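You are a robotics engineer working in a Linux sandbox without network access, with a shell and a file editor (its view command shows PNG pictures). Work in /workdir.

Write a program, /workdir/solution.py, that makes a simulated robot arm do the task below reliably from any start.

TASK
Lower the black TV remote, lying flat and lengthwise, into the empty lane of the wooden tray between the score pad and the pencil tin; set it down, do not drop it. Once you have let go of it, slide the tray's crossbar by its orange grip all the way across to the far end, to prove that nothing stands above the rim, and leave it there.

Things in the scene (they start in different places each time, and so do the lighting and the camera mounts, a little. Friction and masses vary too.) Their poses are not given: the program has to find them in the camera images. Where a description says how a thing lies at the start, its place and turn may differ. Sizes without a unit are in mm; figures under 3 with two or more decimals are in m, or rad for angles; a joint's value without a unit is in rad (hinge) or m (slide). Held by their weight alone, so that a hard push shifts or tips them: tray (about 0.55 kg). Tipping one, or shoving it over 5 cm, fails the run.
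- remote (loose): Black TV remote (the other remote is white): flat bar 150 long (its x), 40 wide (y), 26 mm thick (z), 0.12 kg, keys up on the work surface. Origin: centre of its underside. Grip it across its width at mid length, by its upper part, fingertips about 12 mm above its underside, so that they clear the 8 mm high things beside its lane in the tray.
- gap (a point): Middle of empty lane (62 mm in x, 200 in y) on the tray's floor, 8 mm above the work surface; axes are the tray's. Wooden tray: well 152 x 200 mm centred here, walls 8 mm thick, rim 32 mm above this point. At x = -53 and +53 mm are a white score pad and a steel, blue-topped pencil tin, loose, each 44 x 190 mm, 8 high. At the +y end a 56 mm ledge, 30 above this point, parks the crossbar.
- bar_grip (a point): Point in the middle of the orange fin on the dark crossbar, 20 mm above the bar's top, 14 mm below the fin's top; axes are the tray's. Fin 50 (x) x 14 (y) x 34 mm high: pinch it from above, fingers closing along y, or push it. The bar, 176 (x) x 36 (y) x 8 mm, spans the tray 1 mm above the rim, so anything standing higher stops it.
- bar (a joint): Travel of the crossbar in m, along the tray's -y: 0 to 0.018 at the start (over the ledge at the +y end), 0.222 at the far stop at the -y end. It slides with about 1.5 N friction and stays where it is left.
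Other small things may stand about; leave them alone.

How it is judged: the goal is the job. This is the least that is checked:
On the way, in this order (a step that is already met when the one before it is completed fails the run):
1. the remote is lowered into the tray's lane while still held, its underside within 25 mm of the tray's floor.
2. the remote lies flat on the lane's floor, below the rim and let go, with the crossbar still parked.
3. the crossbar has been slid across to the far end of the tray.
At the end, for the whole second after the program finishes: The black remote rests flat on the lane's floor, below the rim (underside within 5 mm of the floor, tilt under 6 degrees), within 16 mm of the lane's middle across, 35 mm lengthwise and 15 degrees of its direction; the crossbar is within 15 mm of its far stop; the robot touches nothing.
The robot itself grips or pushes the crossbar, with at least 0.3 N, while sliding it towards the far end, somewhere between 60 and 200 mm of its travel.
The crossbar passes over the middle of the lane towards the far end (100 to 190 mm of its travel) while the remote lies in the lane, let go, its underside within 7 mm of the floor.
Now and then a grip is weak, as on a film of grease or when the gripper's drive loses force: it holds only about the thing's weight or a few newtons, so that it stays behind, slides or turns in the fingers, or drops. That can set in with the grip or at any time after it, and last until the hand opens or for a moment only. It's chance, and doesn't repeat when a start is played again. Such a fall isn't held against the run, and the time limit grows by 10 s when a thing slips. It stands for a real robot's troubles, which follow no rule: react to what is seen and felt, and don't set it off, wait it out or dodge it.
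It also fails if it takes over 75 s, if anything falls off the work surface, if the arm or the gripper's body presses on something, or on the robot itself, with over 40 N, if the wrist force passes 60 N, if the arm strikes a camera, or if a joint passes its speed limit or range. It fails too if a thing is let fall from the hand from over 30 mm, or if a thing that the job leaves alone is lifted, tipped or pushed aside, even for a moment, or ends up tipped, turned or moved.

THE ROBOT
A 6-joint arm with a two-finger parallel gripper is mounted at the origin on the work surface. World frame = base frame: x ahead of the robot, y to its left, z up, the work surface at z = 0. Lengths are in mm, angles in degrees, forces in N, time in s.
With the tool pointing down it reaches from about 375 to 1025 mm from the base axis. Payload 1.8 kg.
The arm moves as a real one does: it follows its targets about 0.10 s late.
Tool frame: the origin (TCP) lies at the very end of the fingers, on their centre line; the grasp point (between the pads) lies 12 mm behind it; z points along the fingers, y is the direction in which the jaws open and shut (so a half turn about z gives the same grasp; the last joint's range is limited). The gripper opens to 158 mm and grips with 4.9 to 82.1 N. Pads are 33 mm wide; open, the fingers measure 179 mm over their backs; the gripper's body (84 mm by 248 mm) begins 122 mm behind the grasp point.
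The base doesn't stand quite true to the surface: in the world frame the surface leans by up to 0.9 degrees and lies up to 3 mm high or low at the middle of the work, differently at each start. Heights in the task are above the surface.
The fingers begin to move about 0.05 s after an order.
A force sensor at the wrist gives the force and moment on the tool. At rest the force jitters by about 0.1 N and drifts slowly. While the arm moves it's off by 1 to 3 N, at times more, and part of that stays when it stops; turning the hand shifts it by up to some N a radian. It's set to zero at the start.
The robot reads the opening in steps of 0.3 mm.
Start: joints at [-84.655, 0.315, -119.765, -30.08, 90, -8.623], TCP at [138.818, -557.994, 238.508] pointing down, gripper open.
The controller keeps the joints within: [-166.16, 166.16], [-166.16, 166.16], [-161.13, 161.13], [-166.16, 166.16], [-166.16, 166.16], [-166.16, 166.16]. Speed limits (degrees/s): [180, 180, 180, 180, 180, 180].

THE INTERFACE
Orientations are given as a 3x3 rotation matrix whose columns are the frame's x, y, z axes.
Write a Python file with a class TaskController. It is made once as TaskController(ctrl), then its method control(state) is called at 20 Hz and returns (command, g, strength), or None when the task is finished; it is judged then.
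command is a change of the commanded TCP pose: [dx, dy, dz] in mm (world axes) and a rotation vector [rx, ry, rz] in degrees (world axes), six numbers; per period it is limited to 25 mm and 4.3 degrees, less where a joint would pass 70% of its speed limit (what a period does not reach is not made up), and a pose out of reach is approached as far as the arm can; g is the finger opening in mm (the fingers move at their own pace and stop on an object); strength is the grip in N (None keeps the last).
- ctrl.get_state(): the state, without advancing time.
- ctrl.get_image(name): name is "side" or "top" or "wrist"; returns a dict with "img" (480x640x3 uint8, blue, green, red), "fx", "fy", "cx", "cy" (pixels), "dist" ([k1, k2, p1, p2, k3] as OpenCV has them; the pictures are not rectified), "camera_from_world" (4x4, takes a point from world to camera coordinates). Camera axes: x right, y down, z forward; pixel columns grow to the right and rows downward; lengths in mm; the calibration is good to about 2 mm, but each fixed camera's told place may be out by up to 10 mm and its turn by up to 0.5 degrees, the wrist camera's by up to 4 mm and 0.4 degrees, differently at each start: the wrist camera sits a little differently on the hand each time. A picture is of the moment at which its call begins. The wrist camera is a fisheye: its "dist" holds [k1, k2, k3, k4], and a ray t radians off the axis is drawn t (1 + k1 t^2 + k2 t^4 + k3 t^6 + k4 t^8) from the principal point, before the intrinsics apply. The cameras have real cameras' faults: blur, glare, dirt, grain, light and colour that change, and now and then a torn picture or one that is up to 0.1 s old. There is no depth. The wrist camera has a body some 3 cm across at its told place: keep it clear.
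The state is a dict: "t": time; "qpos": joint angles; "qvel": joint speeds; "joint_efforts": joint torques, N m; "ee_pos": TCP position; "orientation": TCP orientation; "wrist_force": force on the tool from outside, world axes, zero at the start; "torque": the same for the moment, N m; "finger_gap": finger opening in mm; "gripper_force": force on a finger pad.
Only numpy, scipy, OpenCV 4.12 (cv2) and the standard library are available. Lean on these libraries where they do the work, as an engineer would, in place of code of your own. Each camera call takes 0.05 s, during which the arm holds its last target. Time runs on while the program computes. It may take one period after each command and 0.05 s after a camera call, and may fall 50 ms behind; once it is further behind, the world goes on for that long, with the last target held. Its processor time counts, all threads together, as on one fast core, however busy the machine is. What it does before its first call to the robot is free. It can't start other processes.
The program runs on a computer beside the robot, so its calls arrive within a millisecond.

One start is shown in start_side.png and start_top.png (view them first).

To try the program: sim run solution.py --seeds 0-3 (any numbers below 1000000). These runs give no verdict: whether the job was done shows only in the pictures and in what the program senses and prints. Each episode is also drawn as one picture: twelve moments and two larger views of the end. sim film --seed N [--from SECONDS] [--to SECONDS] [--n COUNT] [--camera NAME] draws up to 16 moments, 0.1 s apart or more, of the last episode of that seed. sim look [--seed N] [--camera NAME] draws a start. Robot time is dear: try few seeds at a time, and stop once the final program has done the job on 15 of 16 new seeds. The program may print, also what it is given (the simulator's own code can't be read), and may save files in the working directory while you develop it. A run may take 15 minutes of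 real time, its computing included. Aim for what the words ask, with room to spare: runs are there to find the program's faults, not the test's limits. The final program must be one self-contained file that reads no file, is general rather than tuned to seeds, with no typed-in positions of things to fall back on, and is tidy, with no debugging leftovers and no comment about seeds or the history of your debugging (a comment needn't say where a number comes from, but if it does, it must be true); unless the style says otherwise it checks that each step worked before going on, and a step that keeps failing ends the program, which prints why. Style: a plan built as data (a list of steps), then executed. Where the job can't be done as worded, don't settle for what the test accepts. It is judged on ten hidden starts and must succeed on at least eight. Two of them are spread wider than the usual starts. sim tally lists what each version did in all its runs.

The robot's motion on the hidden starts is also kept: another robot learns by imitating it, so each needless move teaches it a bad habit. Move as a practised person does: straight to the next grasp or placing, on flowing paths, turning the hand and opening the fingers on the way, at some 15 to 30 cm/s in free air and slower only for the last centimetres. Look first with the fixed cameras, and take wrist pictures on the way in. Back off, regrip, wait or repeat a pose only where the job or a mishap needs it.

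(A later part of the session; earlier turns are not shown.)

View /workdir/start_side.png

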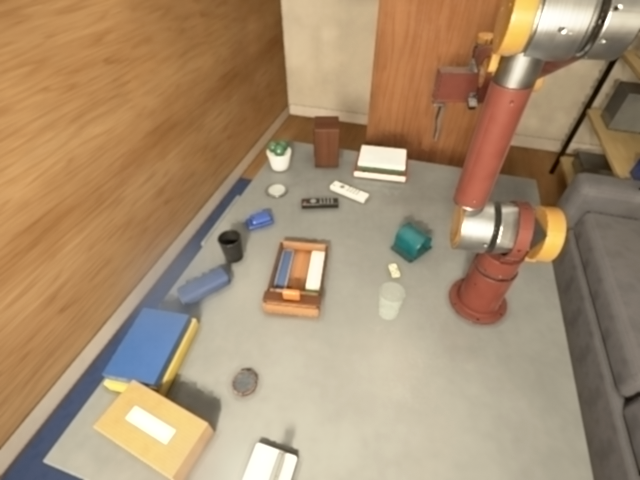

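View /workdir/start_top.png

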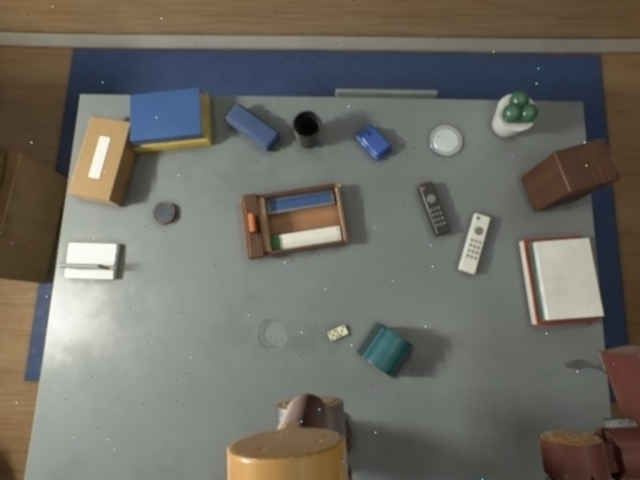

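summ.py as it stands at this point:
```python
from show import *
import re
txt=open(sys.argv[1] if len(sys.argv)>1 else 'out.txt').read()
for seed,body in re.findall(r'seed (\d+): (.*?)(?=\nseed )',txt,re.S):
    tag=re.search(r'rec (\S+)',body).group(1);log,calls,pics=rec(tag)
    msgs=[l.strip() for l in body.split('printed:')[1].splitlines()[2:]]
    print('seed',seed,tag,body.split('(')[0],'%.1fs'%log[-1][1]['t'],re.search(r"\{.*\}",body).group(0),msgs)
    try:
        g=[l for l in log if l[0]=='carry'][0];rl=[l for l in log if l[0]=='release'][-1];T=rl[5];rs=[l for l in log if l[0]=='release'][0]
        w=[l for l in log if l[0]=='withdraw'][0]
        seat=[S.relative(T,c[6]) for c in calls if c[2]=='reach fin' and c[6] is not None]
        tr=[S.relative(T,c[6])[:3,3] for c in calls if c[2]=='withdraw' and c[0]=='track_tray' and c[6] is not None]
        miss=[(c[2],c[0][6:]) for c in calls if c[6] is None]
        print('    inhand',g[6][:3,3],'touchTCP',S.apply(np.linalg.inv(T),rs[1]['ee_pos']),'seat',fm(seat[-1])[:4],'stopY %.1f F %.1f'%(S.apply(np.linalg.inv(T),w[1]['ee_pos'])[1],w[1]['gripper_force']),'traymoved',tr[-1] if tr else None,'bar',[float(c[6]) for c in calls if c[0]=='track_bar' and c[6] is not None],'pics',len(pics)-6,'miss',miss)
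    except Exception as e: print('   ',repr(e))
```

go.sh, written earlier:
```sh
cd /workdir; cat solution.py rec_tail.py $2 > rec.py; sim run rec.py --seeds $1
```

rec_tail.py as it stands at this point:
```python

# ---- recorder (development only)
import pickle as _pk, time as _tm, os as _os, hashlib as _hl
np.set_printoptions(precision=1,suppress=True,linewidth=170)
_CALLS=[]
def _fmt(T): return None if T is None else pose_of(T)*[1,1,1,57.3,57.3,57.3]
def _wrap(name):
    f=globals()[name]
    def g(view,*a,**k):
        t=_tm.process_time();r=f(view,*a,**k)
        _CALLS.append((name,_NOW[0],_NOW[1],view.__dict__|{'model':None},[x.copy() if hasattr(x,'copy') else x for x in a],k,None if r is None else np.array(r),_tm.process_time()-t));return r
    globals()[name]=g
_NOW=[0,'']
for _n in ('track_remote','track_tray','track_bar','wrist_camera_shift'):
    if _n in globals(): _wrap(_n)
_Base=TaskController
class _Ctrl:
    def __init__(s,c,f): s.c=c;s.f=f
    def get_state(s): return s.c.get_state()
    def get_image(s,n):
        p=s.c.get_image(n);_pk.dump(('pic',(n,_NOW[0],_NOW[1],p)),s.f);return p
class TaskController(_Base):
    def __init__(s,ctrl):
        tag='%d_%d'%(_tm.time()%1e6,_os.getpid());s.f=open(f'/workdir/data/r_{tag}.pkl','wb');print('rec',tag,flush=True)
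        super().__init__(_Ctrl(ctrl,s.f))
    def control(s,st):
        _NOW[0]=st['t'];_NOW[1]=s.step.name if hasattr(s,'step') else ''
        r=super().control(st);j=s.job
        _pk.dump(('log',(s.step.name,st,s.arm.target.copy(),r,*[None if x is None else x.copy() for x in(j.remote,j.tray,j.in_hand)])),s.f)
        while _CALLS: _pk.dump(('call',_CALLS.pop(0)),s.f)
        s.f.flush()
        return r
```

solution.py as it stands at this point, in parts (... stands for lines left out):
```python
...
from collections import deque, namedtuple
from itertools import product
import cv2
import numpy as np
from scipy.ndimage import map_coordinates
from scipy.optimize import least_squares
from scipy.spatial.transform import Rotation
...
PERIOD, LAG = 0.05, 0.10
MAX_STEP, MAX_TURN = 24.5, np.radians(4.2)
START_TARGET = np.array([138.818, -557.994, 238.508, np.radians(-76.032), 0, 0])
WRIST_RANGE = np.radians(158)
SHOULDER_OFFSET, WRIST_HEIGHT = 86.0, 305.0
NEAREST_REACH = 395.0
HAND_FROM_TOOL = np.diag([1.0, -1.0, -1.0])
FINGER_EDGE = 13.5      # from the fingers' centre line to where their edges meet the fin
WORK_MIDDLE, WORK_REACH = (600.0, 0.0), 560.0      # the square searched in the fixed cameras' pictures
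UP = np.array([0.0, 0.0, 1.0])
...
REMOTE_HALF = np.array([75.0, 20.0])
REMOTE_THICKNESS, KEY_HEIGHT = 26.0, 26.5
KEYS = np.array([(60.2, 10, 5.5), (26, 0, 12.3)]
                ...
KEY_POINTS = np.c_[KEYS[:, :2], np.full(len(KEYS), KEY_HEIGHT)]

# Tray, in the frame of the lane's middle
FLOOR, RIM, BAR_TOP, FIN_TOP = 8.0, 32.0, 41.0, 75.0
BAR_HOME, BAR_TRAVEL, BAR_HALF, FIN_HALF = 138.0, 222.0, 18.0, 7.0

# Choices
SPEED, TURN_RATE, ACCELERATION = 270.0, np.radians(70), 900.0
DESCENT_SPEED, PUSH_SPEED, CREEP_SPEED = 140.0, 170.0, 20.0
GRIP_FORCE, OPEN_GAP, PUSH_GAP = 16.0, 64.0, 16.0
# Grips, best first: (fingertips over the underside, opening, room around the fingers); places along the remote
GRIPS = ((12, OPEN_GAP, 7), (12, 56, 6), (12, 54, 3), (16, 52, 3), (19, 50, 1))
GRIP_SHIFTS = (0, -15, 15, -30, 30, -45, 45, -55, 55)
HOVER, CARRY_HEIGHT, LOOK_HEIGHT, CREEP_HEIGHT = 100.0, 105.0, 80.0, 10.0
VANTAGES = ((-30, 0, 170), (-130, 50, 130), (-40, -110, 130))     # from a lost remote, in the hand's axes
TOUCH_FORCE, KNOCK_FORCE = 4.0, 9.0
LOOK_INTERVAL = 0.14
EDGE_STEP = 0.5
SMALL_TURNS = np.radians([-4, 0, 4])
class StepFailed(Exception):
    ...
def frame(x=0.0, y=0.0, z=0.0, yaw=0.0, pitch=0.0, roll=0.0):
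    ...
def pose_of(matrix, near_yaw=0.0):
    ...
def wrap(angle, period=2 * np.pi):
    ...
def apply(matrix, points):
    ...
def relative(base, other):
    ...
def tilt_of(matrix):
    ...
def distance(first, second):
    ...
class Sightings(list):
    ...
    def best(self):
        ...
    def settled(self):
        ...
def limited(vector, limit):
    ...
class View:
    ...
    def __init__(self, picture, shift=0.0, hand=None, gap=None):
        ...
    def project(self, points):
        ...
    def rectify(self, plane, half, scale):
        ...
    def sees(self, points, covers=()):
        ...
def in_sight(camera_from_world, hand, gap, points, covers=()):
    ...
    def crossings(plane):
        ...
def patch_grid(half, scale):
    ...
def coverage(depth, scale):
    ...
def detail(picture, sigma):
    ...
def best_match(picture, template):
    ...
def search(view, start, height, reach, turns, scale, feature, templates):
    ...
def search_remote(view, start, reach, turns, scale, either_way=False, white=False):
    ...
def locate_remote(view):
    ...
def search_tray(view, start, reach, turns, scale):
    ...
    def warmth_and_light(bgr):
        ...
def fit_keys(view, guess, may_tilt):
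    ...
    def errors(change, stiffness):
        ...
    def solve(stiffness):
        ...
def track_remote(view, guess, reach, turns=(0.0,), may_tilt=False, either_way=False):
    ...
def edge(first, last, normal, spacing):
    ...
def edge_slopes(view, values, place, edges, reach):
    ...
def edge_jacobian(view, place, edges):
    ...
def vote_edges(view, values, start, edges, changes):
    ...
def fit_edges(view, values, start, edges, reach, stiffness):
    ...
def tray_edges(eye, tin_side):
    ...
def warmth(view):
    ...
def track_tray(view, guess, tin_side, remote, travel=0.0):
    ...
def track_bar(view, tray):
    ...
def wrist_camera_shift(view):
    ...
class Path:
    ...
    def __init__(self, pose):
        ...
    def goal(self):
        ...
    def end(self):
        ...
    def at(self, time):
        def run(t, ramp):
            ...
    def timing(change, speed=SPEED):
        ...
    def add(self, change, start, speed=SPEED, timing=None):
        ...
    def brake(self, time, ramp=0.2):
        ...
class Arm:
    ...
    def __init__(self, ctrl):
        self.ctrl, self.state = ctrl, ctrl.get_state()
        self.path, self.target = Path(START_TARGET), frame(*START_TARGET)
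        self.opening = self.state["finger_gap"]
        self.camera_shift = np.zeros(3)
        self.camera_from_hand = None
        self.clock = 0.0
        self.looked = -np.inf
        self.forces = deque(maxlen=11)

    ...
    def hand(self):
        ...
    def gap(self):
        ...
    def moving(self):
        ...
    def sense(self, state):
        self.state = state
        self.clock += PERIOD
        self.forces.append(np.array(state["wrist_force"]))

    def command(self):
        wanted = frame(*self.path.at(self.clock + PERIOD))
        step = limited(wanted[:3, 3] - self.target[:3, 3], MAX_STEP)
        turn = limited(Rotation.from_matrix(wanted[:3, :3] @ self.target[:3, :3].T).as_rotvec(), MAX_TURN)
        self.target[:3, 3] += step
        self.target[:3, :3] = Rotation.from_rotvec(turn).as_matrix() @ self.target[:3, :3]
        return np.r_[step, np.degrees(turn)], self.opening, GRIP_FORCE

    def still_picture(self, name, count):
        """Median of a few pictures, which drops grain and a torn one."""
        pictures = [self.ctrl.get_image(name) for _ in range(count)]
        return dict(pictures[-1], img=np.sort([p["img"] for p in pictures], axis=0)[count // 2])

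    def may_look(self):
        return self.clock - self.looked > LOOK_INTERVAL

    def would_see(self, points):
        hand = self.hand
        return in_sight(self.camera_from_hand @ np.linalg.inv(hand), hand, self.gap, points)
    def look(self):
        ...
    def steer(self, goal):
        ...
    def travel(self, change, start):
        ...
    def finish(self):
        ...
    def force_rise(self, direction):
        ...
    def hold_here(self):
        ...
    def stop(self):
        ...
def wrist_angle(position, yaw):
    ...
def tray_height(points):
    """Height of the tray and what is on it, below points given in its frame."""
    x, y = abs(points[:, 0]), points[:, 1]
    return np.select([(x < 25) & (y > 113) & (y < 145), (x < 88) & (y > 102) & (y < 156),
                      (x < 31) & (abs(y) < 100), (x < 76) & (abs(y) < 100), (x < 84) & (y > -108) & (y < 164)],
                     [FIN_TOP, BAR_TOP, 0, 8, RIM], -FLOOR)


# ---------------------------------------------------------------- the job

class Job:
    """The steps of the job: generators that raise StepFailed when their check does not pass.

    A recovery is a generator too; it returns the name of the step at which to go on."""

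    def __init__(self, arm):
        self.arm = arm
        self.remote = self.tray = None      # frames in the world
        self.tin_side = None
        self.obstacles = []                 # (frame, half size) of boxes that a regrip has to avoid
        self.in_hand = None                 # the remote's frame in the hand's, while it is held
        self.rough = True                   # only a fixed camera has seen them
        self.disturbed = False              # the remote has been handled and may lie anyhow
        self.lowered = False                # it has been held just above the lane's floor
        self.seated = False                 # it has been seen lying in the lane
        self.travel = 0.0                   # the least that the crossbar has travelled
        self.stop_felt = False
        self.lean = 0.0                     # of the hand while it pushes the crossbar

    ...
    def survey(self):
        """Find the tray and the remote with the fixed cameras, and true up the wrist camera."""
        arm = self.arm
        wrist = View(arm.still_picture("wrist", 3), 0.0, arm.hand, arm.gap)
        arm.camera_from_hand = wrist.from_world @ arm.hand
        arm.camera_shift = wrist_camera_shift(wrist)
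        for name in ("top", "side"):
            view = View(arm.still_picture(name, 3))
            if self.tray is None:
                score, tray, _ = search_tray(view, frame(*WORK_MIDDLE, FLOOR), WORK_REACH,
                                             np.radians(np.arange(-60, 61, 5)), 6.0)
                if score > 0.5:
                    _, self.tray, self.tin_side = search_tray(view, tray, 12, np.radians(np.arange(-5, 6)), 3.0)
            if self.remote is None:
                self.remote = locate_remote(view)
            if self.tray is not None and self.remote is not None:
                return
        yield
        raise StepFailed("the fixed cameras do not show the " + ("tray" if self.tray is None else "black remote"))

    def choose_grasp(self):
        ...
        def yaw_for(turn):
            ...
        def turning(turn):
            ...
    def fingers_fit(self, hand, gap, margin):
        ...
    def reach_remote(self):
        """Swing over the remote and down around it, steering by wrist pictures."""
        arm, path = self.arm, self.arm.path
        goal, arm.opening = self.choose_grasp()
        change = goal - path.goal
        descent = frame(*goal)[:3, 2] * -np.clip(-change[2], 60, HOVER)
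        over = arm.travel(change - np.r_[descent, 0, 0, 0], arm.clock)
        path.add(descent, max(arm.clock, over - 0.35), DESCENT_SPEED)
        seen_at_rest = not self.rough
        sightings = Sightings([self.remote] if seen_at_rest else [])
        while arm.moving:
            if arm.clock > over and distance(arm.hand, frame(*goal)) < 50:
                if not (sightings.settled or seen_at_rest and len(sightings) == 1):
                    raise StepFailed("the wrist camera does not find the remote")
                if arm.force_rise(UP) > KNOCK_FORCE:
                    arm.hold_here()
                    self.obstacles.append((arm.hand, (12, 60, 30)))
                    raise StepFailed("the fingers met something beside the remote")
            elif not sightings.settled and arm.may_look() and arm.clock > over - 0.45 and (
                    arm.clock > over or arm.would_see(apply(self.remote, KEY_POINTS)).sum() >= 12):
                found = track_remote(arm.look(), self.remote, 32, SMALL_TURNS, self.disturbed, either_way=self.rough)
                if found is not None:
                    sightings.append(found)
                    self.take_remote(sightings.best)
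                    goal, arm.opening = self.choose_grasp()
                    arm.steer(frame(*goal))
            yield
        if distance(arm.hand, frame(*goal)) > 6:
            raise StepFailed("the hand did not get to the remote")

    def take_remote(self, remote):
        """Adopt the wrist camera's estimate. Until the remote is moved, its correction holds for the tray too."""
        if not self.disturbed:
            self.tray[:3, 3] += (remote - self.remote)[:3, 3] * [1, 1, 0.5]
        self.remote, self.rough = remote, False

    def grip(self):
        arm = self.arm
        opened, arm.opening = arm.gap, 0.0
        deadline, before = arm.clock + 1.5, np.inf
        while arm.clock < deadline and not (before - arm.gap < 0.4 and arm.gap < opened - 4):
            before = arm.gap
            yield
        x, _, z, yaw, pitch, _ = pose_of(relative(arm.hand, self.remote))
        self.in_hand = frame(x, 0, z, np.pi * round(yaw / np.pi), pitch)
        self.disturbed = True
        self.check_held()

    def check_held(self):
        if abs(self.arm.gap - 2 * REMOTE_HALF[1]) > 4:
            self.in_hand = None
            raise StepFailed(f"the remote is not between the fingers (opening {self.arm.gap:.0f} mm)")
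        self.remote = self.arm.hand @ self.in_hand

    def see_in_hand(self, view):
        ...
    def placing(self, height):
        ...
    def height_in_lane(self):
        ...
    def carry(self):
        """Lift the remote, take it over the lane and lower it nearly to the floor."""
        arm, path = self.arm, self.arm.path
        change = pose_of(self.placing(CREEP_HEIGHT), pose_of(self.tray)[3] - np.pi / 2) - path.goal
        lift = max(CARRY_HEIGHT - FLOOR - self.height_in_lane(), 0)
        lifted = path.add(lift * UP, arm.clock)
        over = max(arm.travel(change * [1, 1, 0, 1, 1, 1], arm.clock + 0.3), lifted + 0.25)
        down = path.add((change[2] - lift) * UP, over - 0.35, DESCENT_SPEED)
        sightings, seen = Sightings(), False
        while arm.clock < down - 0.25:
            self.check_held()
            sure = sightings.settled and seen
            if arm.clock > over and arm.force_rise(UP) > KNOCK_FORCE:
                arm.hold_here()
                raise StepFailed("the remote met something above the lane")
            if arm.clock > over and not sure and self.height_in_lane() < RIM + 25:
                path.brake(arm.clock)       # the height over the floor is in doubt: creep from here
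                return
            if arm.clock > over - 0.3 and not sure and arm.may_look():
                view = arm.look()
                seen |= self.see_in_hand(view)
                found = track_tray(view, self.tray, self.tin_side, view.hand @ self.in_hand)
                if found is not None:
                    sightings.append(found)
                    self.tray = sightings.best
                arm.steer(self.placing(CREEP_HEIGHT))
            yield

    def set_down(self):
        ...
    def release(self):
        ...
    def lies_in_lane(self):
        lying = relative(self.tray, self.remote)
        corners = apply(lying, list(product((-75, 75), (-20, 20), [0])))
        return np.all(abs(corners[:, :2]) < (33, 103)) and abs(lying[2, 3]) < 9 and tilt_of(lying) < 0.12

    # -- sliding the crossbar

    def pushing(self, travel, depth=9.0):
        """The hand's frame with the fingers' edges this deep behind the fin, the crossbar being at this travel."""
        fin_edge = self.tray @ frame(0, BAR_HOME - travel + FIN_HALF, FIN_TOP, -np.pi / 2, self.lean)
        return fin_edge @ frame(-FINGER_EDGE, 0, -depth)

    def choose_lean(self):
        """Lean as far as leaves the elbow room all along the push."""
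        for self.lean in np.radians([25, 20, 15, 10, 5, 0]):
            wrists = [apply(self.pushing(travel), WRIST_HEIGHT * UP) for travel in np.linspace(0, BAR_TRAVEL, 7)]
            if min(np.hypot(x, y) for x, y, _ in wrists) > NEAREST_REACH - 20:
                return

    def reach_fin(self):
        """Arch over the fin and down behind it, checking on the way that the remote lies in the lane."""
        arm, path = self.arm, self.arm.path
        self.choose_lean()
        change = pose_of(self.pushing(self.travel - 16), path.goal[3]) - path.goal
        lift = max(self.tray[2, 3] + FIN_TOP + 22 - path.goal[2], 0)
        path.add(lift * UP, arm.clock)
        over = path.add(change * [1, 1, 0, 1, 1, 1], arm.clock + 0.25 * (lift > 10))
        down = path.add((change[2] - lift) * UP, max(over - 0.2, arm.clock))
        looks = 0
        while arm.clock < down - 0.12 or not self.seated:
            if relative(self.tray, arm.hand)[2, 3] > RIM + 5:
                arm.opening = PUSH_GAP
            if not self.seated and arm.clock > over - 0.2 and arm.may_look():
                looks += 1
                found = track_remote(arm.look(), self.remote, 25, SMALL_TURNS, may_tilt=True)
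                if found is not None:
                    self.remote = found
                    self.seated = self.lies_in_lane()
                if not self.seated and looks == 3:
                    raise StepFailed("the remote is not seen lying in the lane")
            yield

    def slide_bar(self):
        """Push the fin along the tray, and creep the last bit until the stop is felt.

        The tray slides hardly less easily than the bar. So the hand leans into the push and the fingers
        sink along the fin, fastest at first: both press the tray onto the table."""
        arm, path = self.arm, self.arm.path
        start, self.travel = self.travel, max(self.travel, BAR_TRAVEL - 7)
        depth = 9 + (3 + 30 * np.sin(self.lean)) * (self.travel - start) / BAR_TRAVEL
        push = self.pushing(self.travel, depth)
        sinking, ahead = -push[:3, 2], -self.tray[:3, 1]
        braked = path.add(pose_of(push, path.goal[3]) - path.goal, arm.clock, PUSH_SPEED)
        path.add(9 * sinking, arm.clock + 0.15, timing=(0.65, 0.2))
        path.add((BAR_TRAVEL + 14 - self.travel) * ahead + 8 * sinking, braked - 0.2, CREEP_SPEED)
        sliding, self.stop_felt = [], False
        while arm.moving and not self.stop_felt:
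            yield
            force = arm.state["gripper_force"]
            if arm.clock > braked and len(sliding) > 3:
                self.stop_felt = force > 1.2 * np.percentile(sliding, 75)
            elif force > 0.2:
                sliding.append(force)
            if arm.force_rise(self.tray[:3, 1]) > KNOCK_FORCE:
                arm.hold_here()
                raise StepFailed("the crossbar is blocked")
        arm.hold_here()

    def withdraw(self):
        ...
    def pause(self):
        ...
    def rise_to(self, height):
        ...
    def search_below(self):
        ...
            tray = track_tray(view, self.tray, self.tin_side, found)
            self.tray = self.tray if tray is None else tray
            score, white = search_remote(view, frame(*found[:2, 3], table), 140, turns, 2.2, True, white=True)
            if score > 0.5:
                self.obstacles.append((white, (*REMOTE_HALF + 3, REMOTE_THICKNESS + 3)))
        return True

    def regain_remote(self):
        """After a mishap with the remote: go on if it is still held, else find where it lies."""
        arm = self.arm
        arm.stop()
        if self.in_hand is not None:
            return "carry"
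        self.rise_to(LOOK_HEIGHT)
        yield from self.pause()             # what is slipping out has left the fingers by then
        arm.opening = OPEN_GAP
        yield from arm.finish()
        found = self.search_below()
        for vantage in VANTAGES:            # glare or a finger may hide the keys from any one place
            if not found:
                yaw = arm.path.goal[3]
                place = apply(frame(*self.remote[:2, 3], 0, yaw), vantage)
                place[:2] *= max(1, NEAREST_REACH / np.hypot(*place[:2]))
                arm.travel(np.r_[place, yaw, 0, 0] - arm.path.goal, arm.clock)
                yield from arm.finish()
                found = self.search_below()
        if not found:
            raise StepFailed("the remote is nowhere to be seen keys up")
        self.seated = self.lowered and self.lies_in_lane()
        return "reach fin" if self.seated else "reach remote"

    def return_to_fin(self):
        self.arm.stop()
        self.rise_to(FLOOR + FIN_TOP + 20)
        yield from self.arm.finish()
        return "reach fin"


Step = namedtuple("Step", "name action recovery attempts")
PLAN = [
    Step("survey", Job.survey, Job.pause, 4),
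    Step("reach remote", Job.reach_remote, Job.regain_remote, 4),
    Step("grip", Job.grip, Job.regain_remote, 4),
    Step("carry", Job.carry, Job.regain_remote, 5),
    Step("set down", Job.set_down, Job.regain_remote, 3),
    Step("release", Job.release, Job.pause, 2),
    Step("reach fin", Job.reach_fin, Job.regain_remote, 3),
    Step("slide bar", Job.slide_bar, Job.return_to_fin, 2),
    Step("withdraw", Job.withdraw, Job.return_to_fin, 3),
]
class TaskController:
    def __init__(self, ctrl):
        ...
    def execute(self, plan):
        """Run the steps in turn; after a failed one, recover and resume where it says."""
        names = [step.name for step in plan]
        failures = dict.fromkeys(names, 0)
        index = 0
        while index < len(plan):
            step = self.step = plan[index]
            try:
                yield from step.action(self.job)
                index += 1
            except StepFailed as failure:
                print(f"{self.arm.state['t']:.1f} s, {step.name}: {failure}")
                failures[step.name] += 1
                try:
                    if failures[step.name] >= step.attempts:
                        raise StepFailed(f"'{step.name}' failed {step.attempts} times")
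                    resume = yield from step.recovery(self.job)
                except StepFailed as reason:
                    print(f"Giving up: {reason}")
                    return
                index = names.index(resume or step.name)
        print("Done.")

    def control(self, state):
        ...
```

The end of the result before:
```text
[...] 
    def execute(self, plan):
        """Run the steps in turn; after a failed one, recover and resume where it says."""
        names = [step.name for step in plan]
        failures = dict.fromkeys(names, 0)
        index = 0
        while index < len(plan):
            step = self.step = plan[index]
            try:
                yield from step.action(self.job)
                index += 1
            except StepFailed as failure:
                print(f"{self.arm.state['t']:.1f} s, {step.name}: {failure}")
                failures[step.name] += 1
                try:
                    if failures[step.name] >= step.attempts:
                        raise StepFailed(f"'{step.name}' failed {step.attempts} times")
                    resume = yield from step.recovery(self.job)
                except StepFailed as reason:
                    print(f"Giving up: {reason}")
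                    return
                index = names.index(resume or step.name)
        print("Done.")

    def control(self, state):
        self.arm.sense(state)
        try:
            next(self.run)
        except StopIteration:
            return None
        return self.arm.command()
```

```bash
cd /workdir; python3 - <<'E'
s=open('solution.py').read()
def between(a,b,new):
    global s
    i=s.index(a);j=s.index(b,i) if b else len(s);s=s[:i]+new+s[j:]
def rep(a,b):
    global s
    assert a in s,a;s=s.replace(a,b)
between('''        arm = self.arm
        wrist = View(arm.still''','''        for name in ("top", "side")''','')
rep('view = View(arm.still_picture(name, 3))','view = View(self.arm.still_picture(name))')
rep('''            if self.tray is not None and self.remote is not None:
                return
        yield
''','''            if self.tray is not None and self.remote is not None:
                self.arm.calibrate_camera()
                yield
                return
''')
between("    def still_picture","    def may_look",'''    def still_picture(self, name):
        """Median of three pictures, which drops grain and a torn one."""
        pictures = [self.ctrl.get_image(name) for _ in range(3)]
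        return dict(pictures[-1], img=np.sort([p["img"] for p in pictures], axis=0)[1])

    def calibrate_camera(self):
        """With the arm at rest and the fingers wide open, find where the wrist camera sits on the hand."""
        picture = self.still_picture("wrist")
        self.state = self.ctrl.get_state()
        self.camera_from_hand = picture["camera_from_world"] @ self.hand
        self.camera_shift = wrist_camera_shift(View(picture, 0.0, self.hand, self.gap))

''')
rep("        self.forces = deque(maxlen=11)\n","        self.forces, self.pad_forces = deque(maxlen=11), deque(maxlen=3)\n")
rep('''        self.forces.append(np.array(state["wrist_force"]))
''','''        self.forces.append(np.array(state["wrist_force"]))
        self.pad_forces.append(state["gripper_force"])
''')
rep("if abs(self.arm.gap - 2 * REMOTE_HALF[1]) > 4:","if abs(self.arm.gap - 2 * REMOTE_HALF[1]) > 4 or max(self.arm.pad_forces) < 0.1:")
rep("        sightings, seen = Sightings(), False\n","        expected, sightings, seen = self.tray, Sightings(), False\n")
rep("found = track_tray(view, self.tray, self.tin_side, view.hand @ self.in_hand)","found = track_tray(view, expected, self.tin_side, view.hand @ self.in_hand)")
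rep("        self.rise_to(LOOK_HEIGHT)\n","        self.rise_to(LOOK_HEIGHT if distance(self.remote, self.tray) > 170 else CARRY_HEIGHT)\n")
between("        found = self.search_below()\n        for vantage","        self.seated = self.lowered",'''        places = self.vantages()
        while not self.search_below():
            place = next(places, None)
            if place is None:
                raise StepFailed("the remote is nowhere to be seen keys up")
            place[:2] *= max(1, NEAREST_REACH / np.hypot(*place[:2]))
            arm.travel(np.r_[place, arm.path.goal[3], 0, 0] - arm.path.goal, arm.clock)
            yield from arm.finish()
''')
rep("    def regain_remote(self):",'''    def vantages(self):
        """Places from which to look for a lost remote: glare or a finger may hide its keys from any one."""
        yaw = self.arm.path.goal[3]
        yield from apply(frame(*self.remote[:2, 3], 0, yaw), VANTAGES)
        elsewhere = locate_remote(View(self.arm.still_picture("top")))
        if elsewhere is not None:
            self.remote = elsewhere
            yield apply(frame(*elsewhere[:2, 3], 0, yaw), VANTAGES[0])

    def regain_remote(self):''')
between("    def pushing(self","    def reach_fin",'''    def pushing(self, travel, lean, depth=9.0):
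        """The hand's frame with the fingers' edges this deep behind the fin, the crossbar being at this travel."""
        fin_edge = self.tray @ frame(0, BAR_HOME - travel + FIN_HALF, FIN_TOP, -np.pi / 2, lean)
        return fin_edge @ frame(-FINGER_EDGE, 0, -depth)

    def choose_lean(self):
        """The most that the hand can lean while the elbow has room all along the push."""
        for lean in np.radians([25, 20, 15, 10, 5]):
            wrists = [apply(self.pushing(t, lean), WRIST_HEIGHT * UP) for t in np.linspace(0, BAR_TRAVEL, 7)]
            if min(np.hypot(x, y) for x, y, _ in wrists) > NEAREST_REACH - 20:
                return lean
        return 0.0

''')
rep("        self.choose_lean()\n","        self.lean = self.choose_lean()\n")
rep("self.pushing(self.travel - 16)","self.pushing(self.travel - 16, self.lean)")
rep("self.pushing(self.travel, depth)","self.pushing(self.travel, self.lean, depth)")
rep("step = self.step = plan[index]","step = plan[index]")
rep("140.0, 170.0, 20.0","150.0, 170.0, 20.0")
rep("        self.stop_felt = False\n","        self.stop_felt = False              # the last push ended against the crossbar's stop\n")
rep("it returns the name of the step at which to go on.","it returns the name of the step at which to go on, or None for the same.")
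rep("    def grip(self):\n","    def grip(self):\n        \"\"\"Close until the fingers stop, and check that they stopped at the remote's width.\"\"\"\n")
rep("""        self.travel = 0.0                   # the least that the crossbar has travelled""","""        self.travel = 0.0                   # the least that the crossbar is taken to have travelled""")
rep('''                arm.hold_here()
                raise StepFailed("the crossbar is blocked")''','''                arm.hold_here()
                self.travel = start
                raise StepFailed("the crossbar is blocked")''')
rep("self.rise_to(FLOOR + FIN_TOP + 20)","self.rise_to(CARRY_HEIGHT)")
open('solution.py','w').write(s)
s=open('rec_tail.py').read()
s=s.replace("_Base=TaskController","""class _St: name=''
def _mk(st):
    def a(j): _St.name=st.name;return st.action(j)
    return st._replace(action=a)
PLAN[:]=[_mk(x) for x in PLAN]
_Base=TaskController
_Base.step=_St""")
open('rec_tail.py','w').write(s)
E
sed -n '1,/^class Path/p' solution.py; awk 'length>120' solution.py; python3 -m pyflakes solution.py 2>&1 | head
bash go.sh 21,25,29,30 inj1.py > out.txt; python3 summ.py | cut -c1-420
```

```text
"""Lay the black remote in the tray's lane, then slide the crossbar over it.

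Lengths are in mm, angles in radians, times in s. A frame is a 4x4 matrix; a pose is
[x, y, z, yaw, pitch, roll]. The "hand" frame is the tool frame turned half about its x
axis, so that its z points up like the remote's and the tray's. The wrist camera sits on
the hand's +x side.
"""
from collections import deque, namedtuple
from itertools import product

import cv2
import numpy as np
from scipy.ndimage import map_coordinates
from scipy.optimize import least_squares
from scipy.spatial.transform import Rotation

cv2.setNumThreads(1)

# Robot
PERIOD, LAG = 0.05, 0.10
MAX_STEP, MAX_TURN = 24.5, np.radians(4.2)
START_TARGET = np.array([138.818, -557.994, 238.508, np.radians(-76.032), 0, 0])
WRIST_RANGE = np.radians(158)
SHOULDER_OFFSET, WRIST_HEIGHT = 86.0, 305.0
NEAREST_REACH = 395.0
HAND_FROM_TOOL = np.diag([1.0, -1.0, -1.0])
FINGER_EDGE = 13.5      # from the fingers' centre line to where their edges meet the fin
WORK_MIDDLE, WORK_REACH = (600.0, 0.0), 560.0      # the square searched in the fixed cameras' pictures
UP = np.array([0.0, 0.0, 1.0])

# Remote, in its own frame; a key is (x, y, radius)
REMOTE_HALF = np.array([75.0, 20.0])
REMOTE_THICKNESS, KEY_HEIGHT = 26.0, 26.5
KEYS = np.array([(60.2, 10, 5.5), (26, 0, 12.3)]
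                + [(x, y, 4) for x in (-4, -19, -34, -49) for y in (-11, 0, 11)])
KEY_POINTS = np.c_[KEYS[:, :2], np.full(len(KEYS), KEY_HEIGHT)]

# Tray, in the frame of the lane's middle
FLOOR, RIM, BAR_TOP, FIN_TOP = 8.0, 32.0, 41.0, 75.0
BAR_HOME, BAR_TRAVEL, BAR_HALF, FIN_HALF = 138.0, 222.0, 18.0, 7.0

# Choices
SPEED, TURN_RATE, ACCELERATION = 270.0, np.radians(70), 900.0
DESCENT_SPEED, PUSH_SPEED, CREEP_SPEED = 150.0, 170.0, 20.0
GRIP_FORCE, OPEN_GAP, PUSH_GAP = 16.0, 64.0, 16.0
# Grips, best first: (fingertips over the underside, opening, room around the fingers); places along the remote
GRIPS = ((12, OPEN_GAP, 7), (12, 56, 6), (12, 54, 3), (16, 52, 3), (19, 50, 1))
GRIP_SHIFTS = (0, -15, 15, -30, 30, -45, 45, -55, 55)
HOVER, CARRY_HEIGHT, LOOK_HEIGHT, CREEP_HEIGHT = 100.0, 105.0, 80.0, 10.0
VANTAGES = ((-30, 0, 170), (-130, 50, 130), (-40, -110, 130))     # from a lost remote, in the hand's axes
TOUCH_FORCE, KNOCK_FORCE = 4.0, 9.0
LOOK_INTERVAL = 0.14
EDGE_STEP = 0.5
SMALL_TURNS = np.radians([-4, 0, 4])


class StepFailed(Exception):
    """A step's check did not pass."""


# ---------------------------------------------------------------- geometry

def frame(x=0.0, y=0.0, z=0.0, yaw=0.0, pitch=0.0, roll=0.0):
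    result = np.eye(4)
    result[:3, :3] = Rotation.from_euler("ZYX", [yaw, pitch, roll]).as_matrix()
    result[:3, 3] = x, y, z
    return result


def pose_of(matrix, near_yaw=0.0):
    """The pose of a frame, with its yaw unwound to lie nearest to near_yaw."""
    angles = Rotation.from_matrix(matrix[:3, :3]).as_euler("ZYX")
    angles[0] = near_yaw + wrap(angles[0] - near_yaw)
    return np.r_[matrix[:3, 3], angles]


def wrap(angle, period=2 * np.pi):
    return (angle + period / 2) % period - period / 2


def apply(matrix, points):
    return np.asarray(points, float) @ matrix[:3, :3].T + matrix[:3, 3]


def relative(base, other):
    return np.linalg.solve(base, other)


def tilt_of(matrix):
    return np.arccos(np.clip(matrix[2, 2], -1, 1))


def distance(first, second):
    return np.linalg.norm(first[:3, 3] - second[:3, 3])


class Sightings(list):
    """Frames of one thing from pictures taken on the move, any of which may be stale or torn."""

    @property
    def best(self):
        yaw = pose_of(self[-1])[3]
        return frame(*np.median([pose_of(f, yaw) for f in self], axis=0))

    @property
    def settled(self):
        return len(self) > 3 or any(distance(self[-1], other) < 3 for other in self[:-1])


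def limited(vector, limit):
    return vector * min(1.0, limit / max(np.linalg.norm(vector), 1e-9))


# ---------------------------------------------------------------- vision

class View:
    """A picture with its calibration; shift corrects the told place, in camera axes."""

    def __init__(self, picture, shift=0.0, hand=None, gap=None):
        self.image = picture["img"]
        self.matrix = np.array([[picture["fx"], 0, picture["cx"]],
                                [0, picture["fy"], picture["cy"]], [0, 0, 1.0]])
        self.dist = np.asarray(picture["dist"], float)
        self.model = cv2.fisheye if len(self.dist) == 4 else cv2
        self.from_world = np.array(picture["camera_from_world"], float)
        self.from_world[:3, 3] += shift
        self.centre = np.linalg.inv(self.from_world)[:3, 3]
        self.hand, self.gap = hand, gap

    def project(self, points):
        local = apply(self.from_world, points).reshape(-1, 1, 3)
        pixels = self.model.projectPoints(local, np.zeros(3), np.zeros(3), self.matrix, self.dist)[0]
        return pixels.reshape(-1, 2)

    def rectify(self, plane, half, scale):
        """The xy plane of a frame as a picture, about +-half mm wide, at scale mm a pixel."""
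        nx, ny = (int(round(h / scale)) for h in half)
        to_plane = np.array([[scale, 0, -nx * scale], [0, scale, -ny * scale], [0, 0, 0], [0, 0, 1]])
        rays = (self.from_world @ plane @ to_plane)[:3]
        maps = self.model.initUndistortRectifyMap(self.matrix, self.dist, np.linalg.inv(rays), np.eye(3),
                                                  (2 * nx + 1, 2 * ny + 1), cv2.CV_32FC1)
        return cv2.remap(self.image, *maps, cv2.INTER_LINEAR,
                         borderMode=cv2.BORDER_REPLICATE).astype(np.float32)

    def sees(self, points, covers=()):
        return in_sight(self.from_world, self.hand, self.gap, points, covers)


def in_sight(camera_from_world, hand, gap, points, covers=()):
    """Which points the gripper leaves in the wrist camera's sight; covers are (frame, half size) plates."""
    x, y, z = apply(camera_from_world, points).T
    visible = (y < 0.27 * z) & (y > -1.5 * z) & (abs(x) < 1.5 * z)      # the body fills the picture's foot

    def crossings(plane):
        eye = np.linalg.inv(camera_from_world @ plane)[:3, 3]
        local = apply(np.linalg.inv(plane), points)
        xy = eye[:2] + (local - eye)[:, :2] * (eye[2] / (eye[2] - local[:, 2:]))
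        return np.where(local[:, 2:] < 0, abs(xy), np.inf)

    for height in range(0, 135, 12):
        x, y = crossings(hand @ frame(z=height)).T
        visible &= (x > 22) | (y < gap / 2 - 2) | (y > gap / 2 + 14 + 0.2 * height)
    for plate, half in covers:
        visible &= (crossings(plate) > np.add(half, 3)).any(axis=1)
    return visible


def patch_grid(half, scale):
    return np.meshgrid(*(np.arange(-round(h / scale), round(h / scale) + 1) * scale for h in half))


def coverage(depth, scale):
    return np.clip(depth / scale + 0.5, 0, 1).astype(np.float32)


def detail(picture, sigma):
    return picture - cv2.GaussianBlur(picture, (0, 0), sigma)


def best_match(picture, template):
    """Correlation of the best match, and its offset in pixels from the picture's middle."""
    scores = cv2.matchTemplate(picture, template, cv2.TM_CCOEFF_NORMED)
    _, best, _, (u, v) = cv2.minMaxLoc(scores)
    offset = np.array([u, v]) - (np.array(scores.shape[::-1]) - 1) / 2
    for axis, line in enumerate((scores[v, max(u - 1, 0):u + 2], scores[max(v - 1, 0):v + 2, u])):
        if len(line) == 3:
            offset[axis] += 0.5 * (line[2] - line[0]) / (2 * line[1] - line[0] - line[2] + 1e-6)
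    return best, offset


def search(view, start, height, reach, turns, scale, feature, templates):
    """Best match of the templates around a frame, over shifts and turns: (score, frame, template's index)."""
    half = np.array(templates[0].shape[1::-1]) * scale / 2 + reach
    best = (-1.0, start, 0)
    for turn in turns:
        turned = start @ frame(yaw=turn)
        picture = feature(view.rectify(turned @ frame(z=height), half, scale))
        for index, template in enumerate(templates):
            score, offset = best_match(picture, template)
            if score > best[0]:
                best = (score, turned @ frame(*offset * scale), index)
    return best


def search_remote(view, start, reach, turns, scale, either_way=False, white=False):
    """Look for light keys on a dark face (the white remote has them the other way round): (score, frame).

    Only fine detail is matched, so that shadows and glare count little."""
    border = 10
    x, y = patch_grid(REMOTE_HALF - 2 + border * scale, scale)
    drawing = 0.6 * coverage(np.maximum(abs(x) - REMOTE_HALF[0], abs(y) - REMOTE_HALF[1]), scale)
    for key_x, key_y, radius in KEYS:
        drawing += coverage(radius - np.hypot(x - key_x, y - key_y), scale)
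    template = detail(cv2.GaussianBlur(drawing, (0, 0), 1.0), 6 / scale)[border:-border, border:-border]
    template = template * (-1 if white else 1)
    score, found, reversed_ = search(view, start, KEY_HEIGHT, reach, turns, scale,
                                     lambda bgr: detail(cv2.log(bgr[..., 2] + 20), 6 / scale),
                                     [template] + either_way * [template[::-1, ::-1].copy()])
    return score, found @ frame(yaw=np.pi * reversed_)


def locate_remote(view):
    """The remote's frame, to some 15 mm, from a fixed camera's picture, or None."""
    score, found = search_remote(view, frame(*WORK_MIDDLE), WORK_REACH, np.radians(np.arange(0, 180, 5)), 2.5, True)
    return search_remote(view, found, 8, np.radians(np.arange(-3, 4)), 2.5)[1] if score > 0.56 else None


def search_tray(view, start, reach, turns, scale):
    """Look for warm wood holding a white and a blue strip: (score, frame, the tin's side as +-1)."""
    x, y = patch_grid((114, 186), scale)
    templates, tin_sides = [], (1, -1)
    for tin in tin_sides:
        template = np.zeros(x.shape + (2,), np.float32)
        parts = [(0, 28, 84, 136, (0.7, 0)), (-53 * tin, 0, 22, 95, (0, 0.2)),      # wood, pad
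                 (53 * tin, 0, 20, 93, (-0.6, 0)), (0, 130, 25, 8, (1.2, 0.05))]    # tin, fin
        for middle_x, middle_y, half_x, half_y, look in parts:
            inside = coverage(np.minimum(half_x - abs(x - middle_x), half_y - abs(y - middle_y)), scale)
            template += inside[..., None] * (np.float32(look) - template)
        templates.append(template)

    def warmth_and_light(bgr):
        blue, green, red = cv2.split(cv2.log(bgr + 8))
        return cv2.merge([red - blue, 0.3 * green])

    score, found, index = search(view, start, 20.0, reach, turns, scale, warmth_and_light, templates)
    return score, found, tin_sides[index]


def fit_keys(view, guess, may_tilt):
    """The remote's frame from the centres of its keys, or None. The guess must be within 4 mm."""
    scale, slack = 0.75, 6
    plane = guess @ frame(z=KEY_HEIGHT)
    picture = detail(view.rectify(plane, REMOTE_HALF + 5, scale)[..., 2], 3 / scale)
    middle = (np.array(picture.shape[::-1]) - 1) / 2
    model, seen = [], []
    for key, point, visible in zip(KEYS, KEY_POINTS, view.sees(apply(guess, KEY_POINTS))):
        x, y = patch_grid([key[2] + 2.3] * 2, scale)
        size = len(x) + 2 * slack
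        window = cv2.getRectSubPix(picture, (size, size), tuple(middle + key[:2] / scale))
        inside = key[2] - np.hypot(x, y)
        score, offset = best_match(window, coverage(inside, 2.0) - coverage(inside, 7.5))
        if visible and score > 0.45 and abs(offset).max() < slack:
            model.append(point)
            seen.append([*(key[:2] + offset * scale), 0])
    if len(model) < 8 or np.ptp(model, axis=0)[0] < 55:
        return None
    seen = apply(view.from_world @ plane, seen)
    start = view.from_world @ guess

    def errors(change, stiffness):
        points = apply(start @ frame(*change), model)
        pixels = (points[:, :2] / points[:, 2:] - seen[:, :2] / seen[:, 2:]) * view.matrix[0, 0]
        return np.r_[pixels.ravel(), stiffness * change[4:]]

    def solve(stiffness):
        fit = least_squares(errors, np.zeros(6), args=(stiffness,), loss="soft_l1", f_scale=0.3,
                            x_scale=[1, 1, 3, 0.02, 0.05, 0.05], ftol=1e-3, max_nfev=12)
        return np.mean(abs(fit.fun[:-2])), guess @ frame(*fit.x)

    error, found = solve(300.0)
    if may_tilt and error > 0.15:
        tilted_error, tilted = solve(1.0)
        if tilted_error < 0.6 * error:
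            error, found = tilted_error, tilted
    return found if error < 0.5 else None


def track_remote(view, guess, reach, turns=(0.0,), may_tilt=False, either_way=False):
    """The remote's frame in a wrist picture, looked for near a guess, or None."""
    score, found = search_remote(view, guess, reach, turns, 1.8, either_way)
    return fit_keys(view, found, may_tilt) if score > 0.35 else None


def edge(first, last, normal, spacing):
    """Samples along a straight edge: rows of (point, tangent, normal)."""
    span = np.subtract(last, first)
    length = np.linalg.norm(span)
    points = np.linspace(first, last, int(length / spacing) + 1)
    return np.stack(np.broadcast_arrays(points, span / length, normal), axis=1)


def edge_slopes(view, values, place, edges, reach):
    """Slope of values across each sample of a frame's edges: (distances along the normal, slopes)."""
    along = np.arange(-reach - EDGE_STEP, reach + 1.5 * EDGE_STEP, EDGE_STEP)
    pixels = view.project(apply(place, edges[:, 0]))
    direction = view.project(apply(place, edges[:, 0] + edges[:, 2])) - pixels
    samples = pixels[:, None] + along[None, :, None] * direction[:, None]
    profile = map_coordinates(values, [samples[..., 1], samples[..., 0]], order=1, mode="nearest")
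    return along[1:-1], cv2.GaussianBlur(profile[:, 2:] - profile[:, :-2], (7, 1), 1.2)


def edge_jacobian(view, place, edges):
    """How far each sample seems to move along its normal when the frame changes its x, y, z and yaw."""
    points, tangents, normals = edges.transpose(1, 0, 2)
    planes = np.cross(tangents, points - apply(np.linalg.inv(place), view.centre))
    planes /= np.sum(planes * normals, axis=1, keepdims=True)
    return np.c_[planes, np.cross(points, planes)[:, 2]]


def vote_edges(view, values, start, edges, changes):
    """Of the changes (x, y, z, yaw) to a frame, take the one that puts most of its edges on rises of values."""
    offsets = changes @ edge_jacobian(view, start, edges).T
    along, slope = edge_slopes(view, values, start, edges, np.ceil(abs(offsets).max()))
    support = cv2.GaussianBlur(np.tanh(slope / np.percentile(abs(slope), 90).clip(0.1)), (7, 1), 1.5)
    votes = support[np.arange(len(edges)), np.rint((offsets - along[0]) / EDGE_STEP).astype(int)].sum(axis=1)
    return start @ frame(*changes[votes.argmax()])


def fit_edges(view, values, start, edges, reach, stiffness):
    """Shift and turn a frame until its edges lie on rises of values: (frame, which samples agree).

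    stiffness holds x, y, z and yaw to the start, in mm of edge error for each mm or radian."""
    along, slope = edge_slopes(view, values, start, edges, reach)
    rise, peak = slope.max(axis=1), along[slope.argmax(axis=1)]
    mass = np.maximum(slope - 0.5 * rise[:, None], 0) * (abs(along - peak[:, None]) <= 2) + 1e-9
    offsets = mass @ along / mass.sum(axis=1)
    weight = np.clip(rise / max(np.median(rise), 1e-3), 0, 1) * (abs(peak) < reach)
    jacobian = edge_jacobian(view, start, edges)
    system = np.vstack([jacobian * weight[:, None], np.diag(stiffness)])
    wanted = np.r_[offsets * weight, np.zeros(4)]
    change = least_squares(lambda c: system @ c - wanted, np.zeros(4), lambda c: system.copy(), loss="soft_l1",
                           f_scale=0.5, x_scale=[1, 1, 3, 0.01], ftol=1e-3, max_nfev=12).x
    return start @ frame(*change), (abs(jacobian @ change - offsets) < 1.5) & (weight > 0.2)


def tray_edges(eye, tin_side):
    """The tray's colour edges as seen from eye; the normals point to the warmer side."""
    z = -FLOOR if eye[1] < -108 else RIM
    edges = [edge((-78, -108, z), (78, -108, z), (0, 1, 0), 4)]
    for side in (1, -1):
        across = side * eye[0]
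        lines = [(84, -1, -FLOOR if across > 84 else RIM, -102, 96, 4)]      # wall against the table
        if side == tin_side:
            lines.append((38, -1, 8, -78, 78, 6))                            # the tin's blue top
        else:
            lines.append((31, -1, 0 if across < 31 else 8, -88, 64, 6))      # pad against the lane
        if across < 60:
            lines.append((68 if side == tin_side else 75, 1, 8, -78, 64, 6))
        edges += [edge((side * x, first, z), (side * x, last, z), (side * inward, 0, 0), spacing)
                  for x, inward, z, first, last, spacing in lines]
    return np.concatenate(edges)


def warmth(view):
    blue, _, red = cv2.split(view.image)
    return cv2.subtract(red, blue, dtype=cv2.CV_32F)


def track_tray(view, guess, tin_side, remote, travel=0.0):
    """The tray's frame from its edges in a wrist picture, looked for within 16 mm of a guess, or None."""
    values = warmth(view)
    edges = tray_edges(apply(np.linalg.inv(guess), view.centre), tin_side)
    covers = [(remote @ frame(z=KEY_HEIGHT), REMOTE_HALF),
              (guess @ frame(0, BAR_HOME - travel, BAR_TOP), (88, BAR_HALF))]
    edges = edges[view.sees(apply(guess, edges[:, 0]), covers)]
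    if len(edges) < 50:
        return None
    shifts = np.arange(-16, 17, 2.0)
    changes = np.stack(np.meshgrid(shifts, shifts, [-5, 0, 5], np.radians([-2.5, 0, 2.5])), axis=-1).reshape(-1, 4)
    found = vote_edges(view, values, guess, edges, changes)
    for reach in (3.5, 2.5):
        found, agree = fit_edges(view, values, found, edges, reach, [0.02, 0.02, 0.1, 2.0])
    x, y, _ = edges[agree, 0].T
    far_wall = y == -108
    support = min(sum(far_wall), sum(x[~far_wall] > 0), sum(x[~far_wall] < 0))
    return found if agree.mean() > 0.55 and support >= 8 and abs(found[2, 3] - guess[2, 3]) < 11 else None


def track_bar(view, tray):
    """Travel of the crossbar near the far end, from its back edge against the pad and the tin, or None."""
    reach = 35.0
    middle = BAR_TRAVEL - reach + 10
    y = BAR_HOME - middle + BAR_HALF
    edges = np.concatenate([edge((40 * side, y, BAR_TOP), (68 * side, y, BAR_TOP), (0, -1, 0), 3) for side in (1, -1)])
    along, slope = edge_slopes(view, warmth(view), tray, edges, reach)
    best = slope.mean(axis=0).argmax()
    agreeing = abs(along[slope.argmax(axis=1)] - along[best]) < 3
    return middle + along[best] if agreeing.mean() > 0.4 else None


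def wrist_camera_shift(view):
    """Error of the wrist camera's told place, in its own axes, from the outline of the open pads."""
    edges = []
    for side in (1, -1):
        y = side * view.gap / 2
        edges += [edge((-12, y, 4.5), (10, y, 4.5), (0, -side, 0), 1.2), edge((-15, y, 10), (-15, y, 42), (-1, 0, 0), 3)]
    grey = cv2.cvtColor(view.image, cv2.COLOR_BGR2GRAY).astype(np.float32)
    found = view.hand
    for reach in (7, 3):
        found, agree = fit_edges(view, grey, found, np.concatenate(edges), reach, [0.1, 0.1, 0.1, 300])
    shift = found[:3, 3] - view.hand[:3, 3]
    if agree.mean() < 0.7 or np.linalg.norm(shift) > 8:
        return np.zeros(3)
    return view.from_world[:3, :3] @ shift


# ---------------------------------------------------------------- motion

class Path:
        edges += [edge((-12, y, 4.5), (10, y, 4.5), (0, -side, 0), 1.2), edge((-15, y, 10), (-15, y, 42), (-1, 0, 0), 3)]
seed 21 223724_6185 ran  10.0s {'wrist_N': 4.82, 'joint_speed': 0.36} ['drop at 249', '5.8 s, carry: the remote is not between the fingers (opening 44 mm)', 'Giving up: the remote is nowhere to be seen keys up']
    IndexError('list index out of range')
seed 25 223724_6190 ran  14.9s {'wrist_N': 5.71, 'joint_speed': 0.3} ['drop at 122', '5.9 s, carry: the remote is not between the fingers (opening 44 mm)', 'Done.']
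    inhand [ -0.3   0.  -12.5] touchTCP [ 0.8  0.2 14.3] seat [  2.6  -0.2  -1.4 -90.2] stopY -51.0 F 2.5 traymoved [ 2.2 -4.6  0.3] bar [220.5] pics 8 miss []
seed 29 223724_6195 ran  15.3s {'wrist_N': 11.57, 'joint_speed': 0.29} ['drop at 141', '6.5 s, carry: the remote is not between the fingers (opening 44 mm)', 'Done.']
    inhand [ -0.3   0.  -11.9] touchTCP [ 1.3 -0.3 14.5] seat [  2.9  -0.9  -0.9 -90. ] stopY -46.6 F 2.6 traymoved [-0.1 -0.1  0.6] bar [220.5] pics 9 miss []
seed 30 223724_6191 ran  15.6s {'wrist_N': 6.63, 'joint_speed': 0.51} ['drop at 173', '6.3 s, carry: the remote is not between the fingers (opening 44 mm)', 'Done.']
    inhand [ -0.5   0.  -12.2] touchTCP [-0.8 -1.2 19.8] seat [-0.5  0.6 -1.4 89.8] stopY -47.8 F 2.4 traymoved [ 0.  -1.3  0. ] bar [220.5] pics 9 miss []
```

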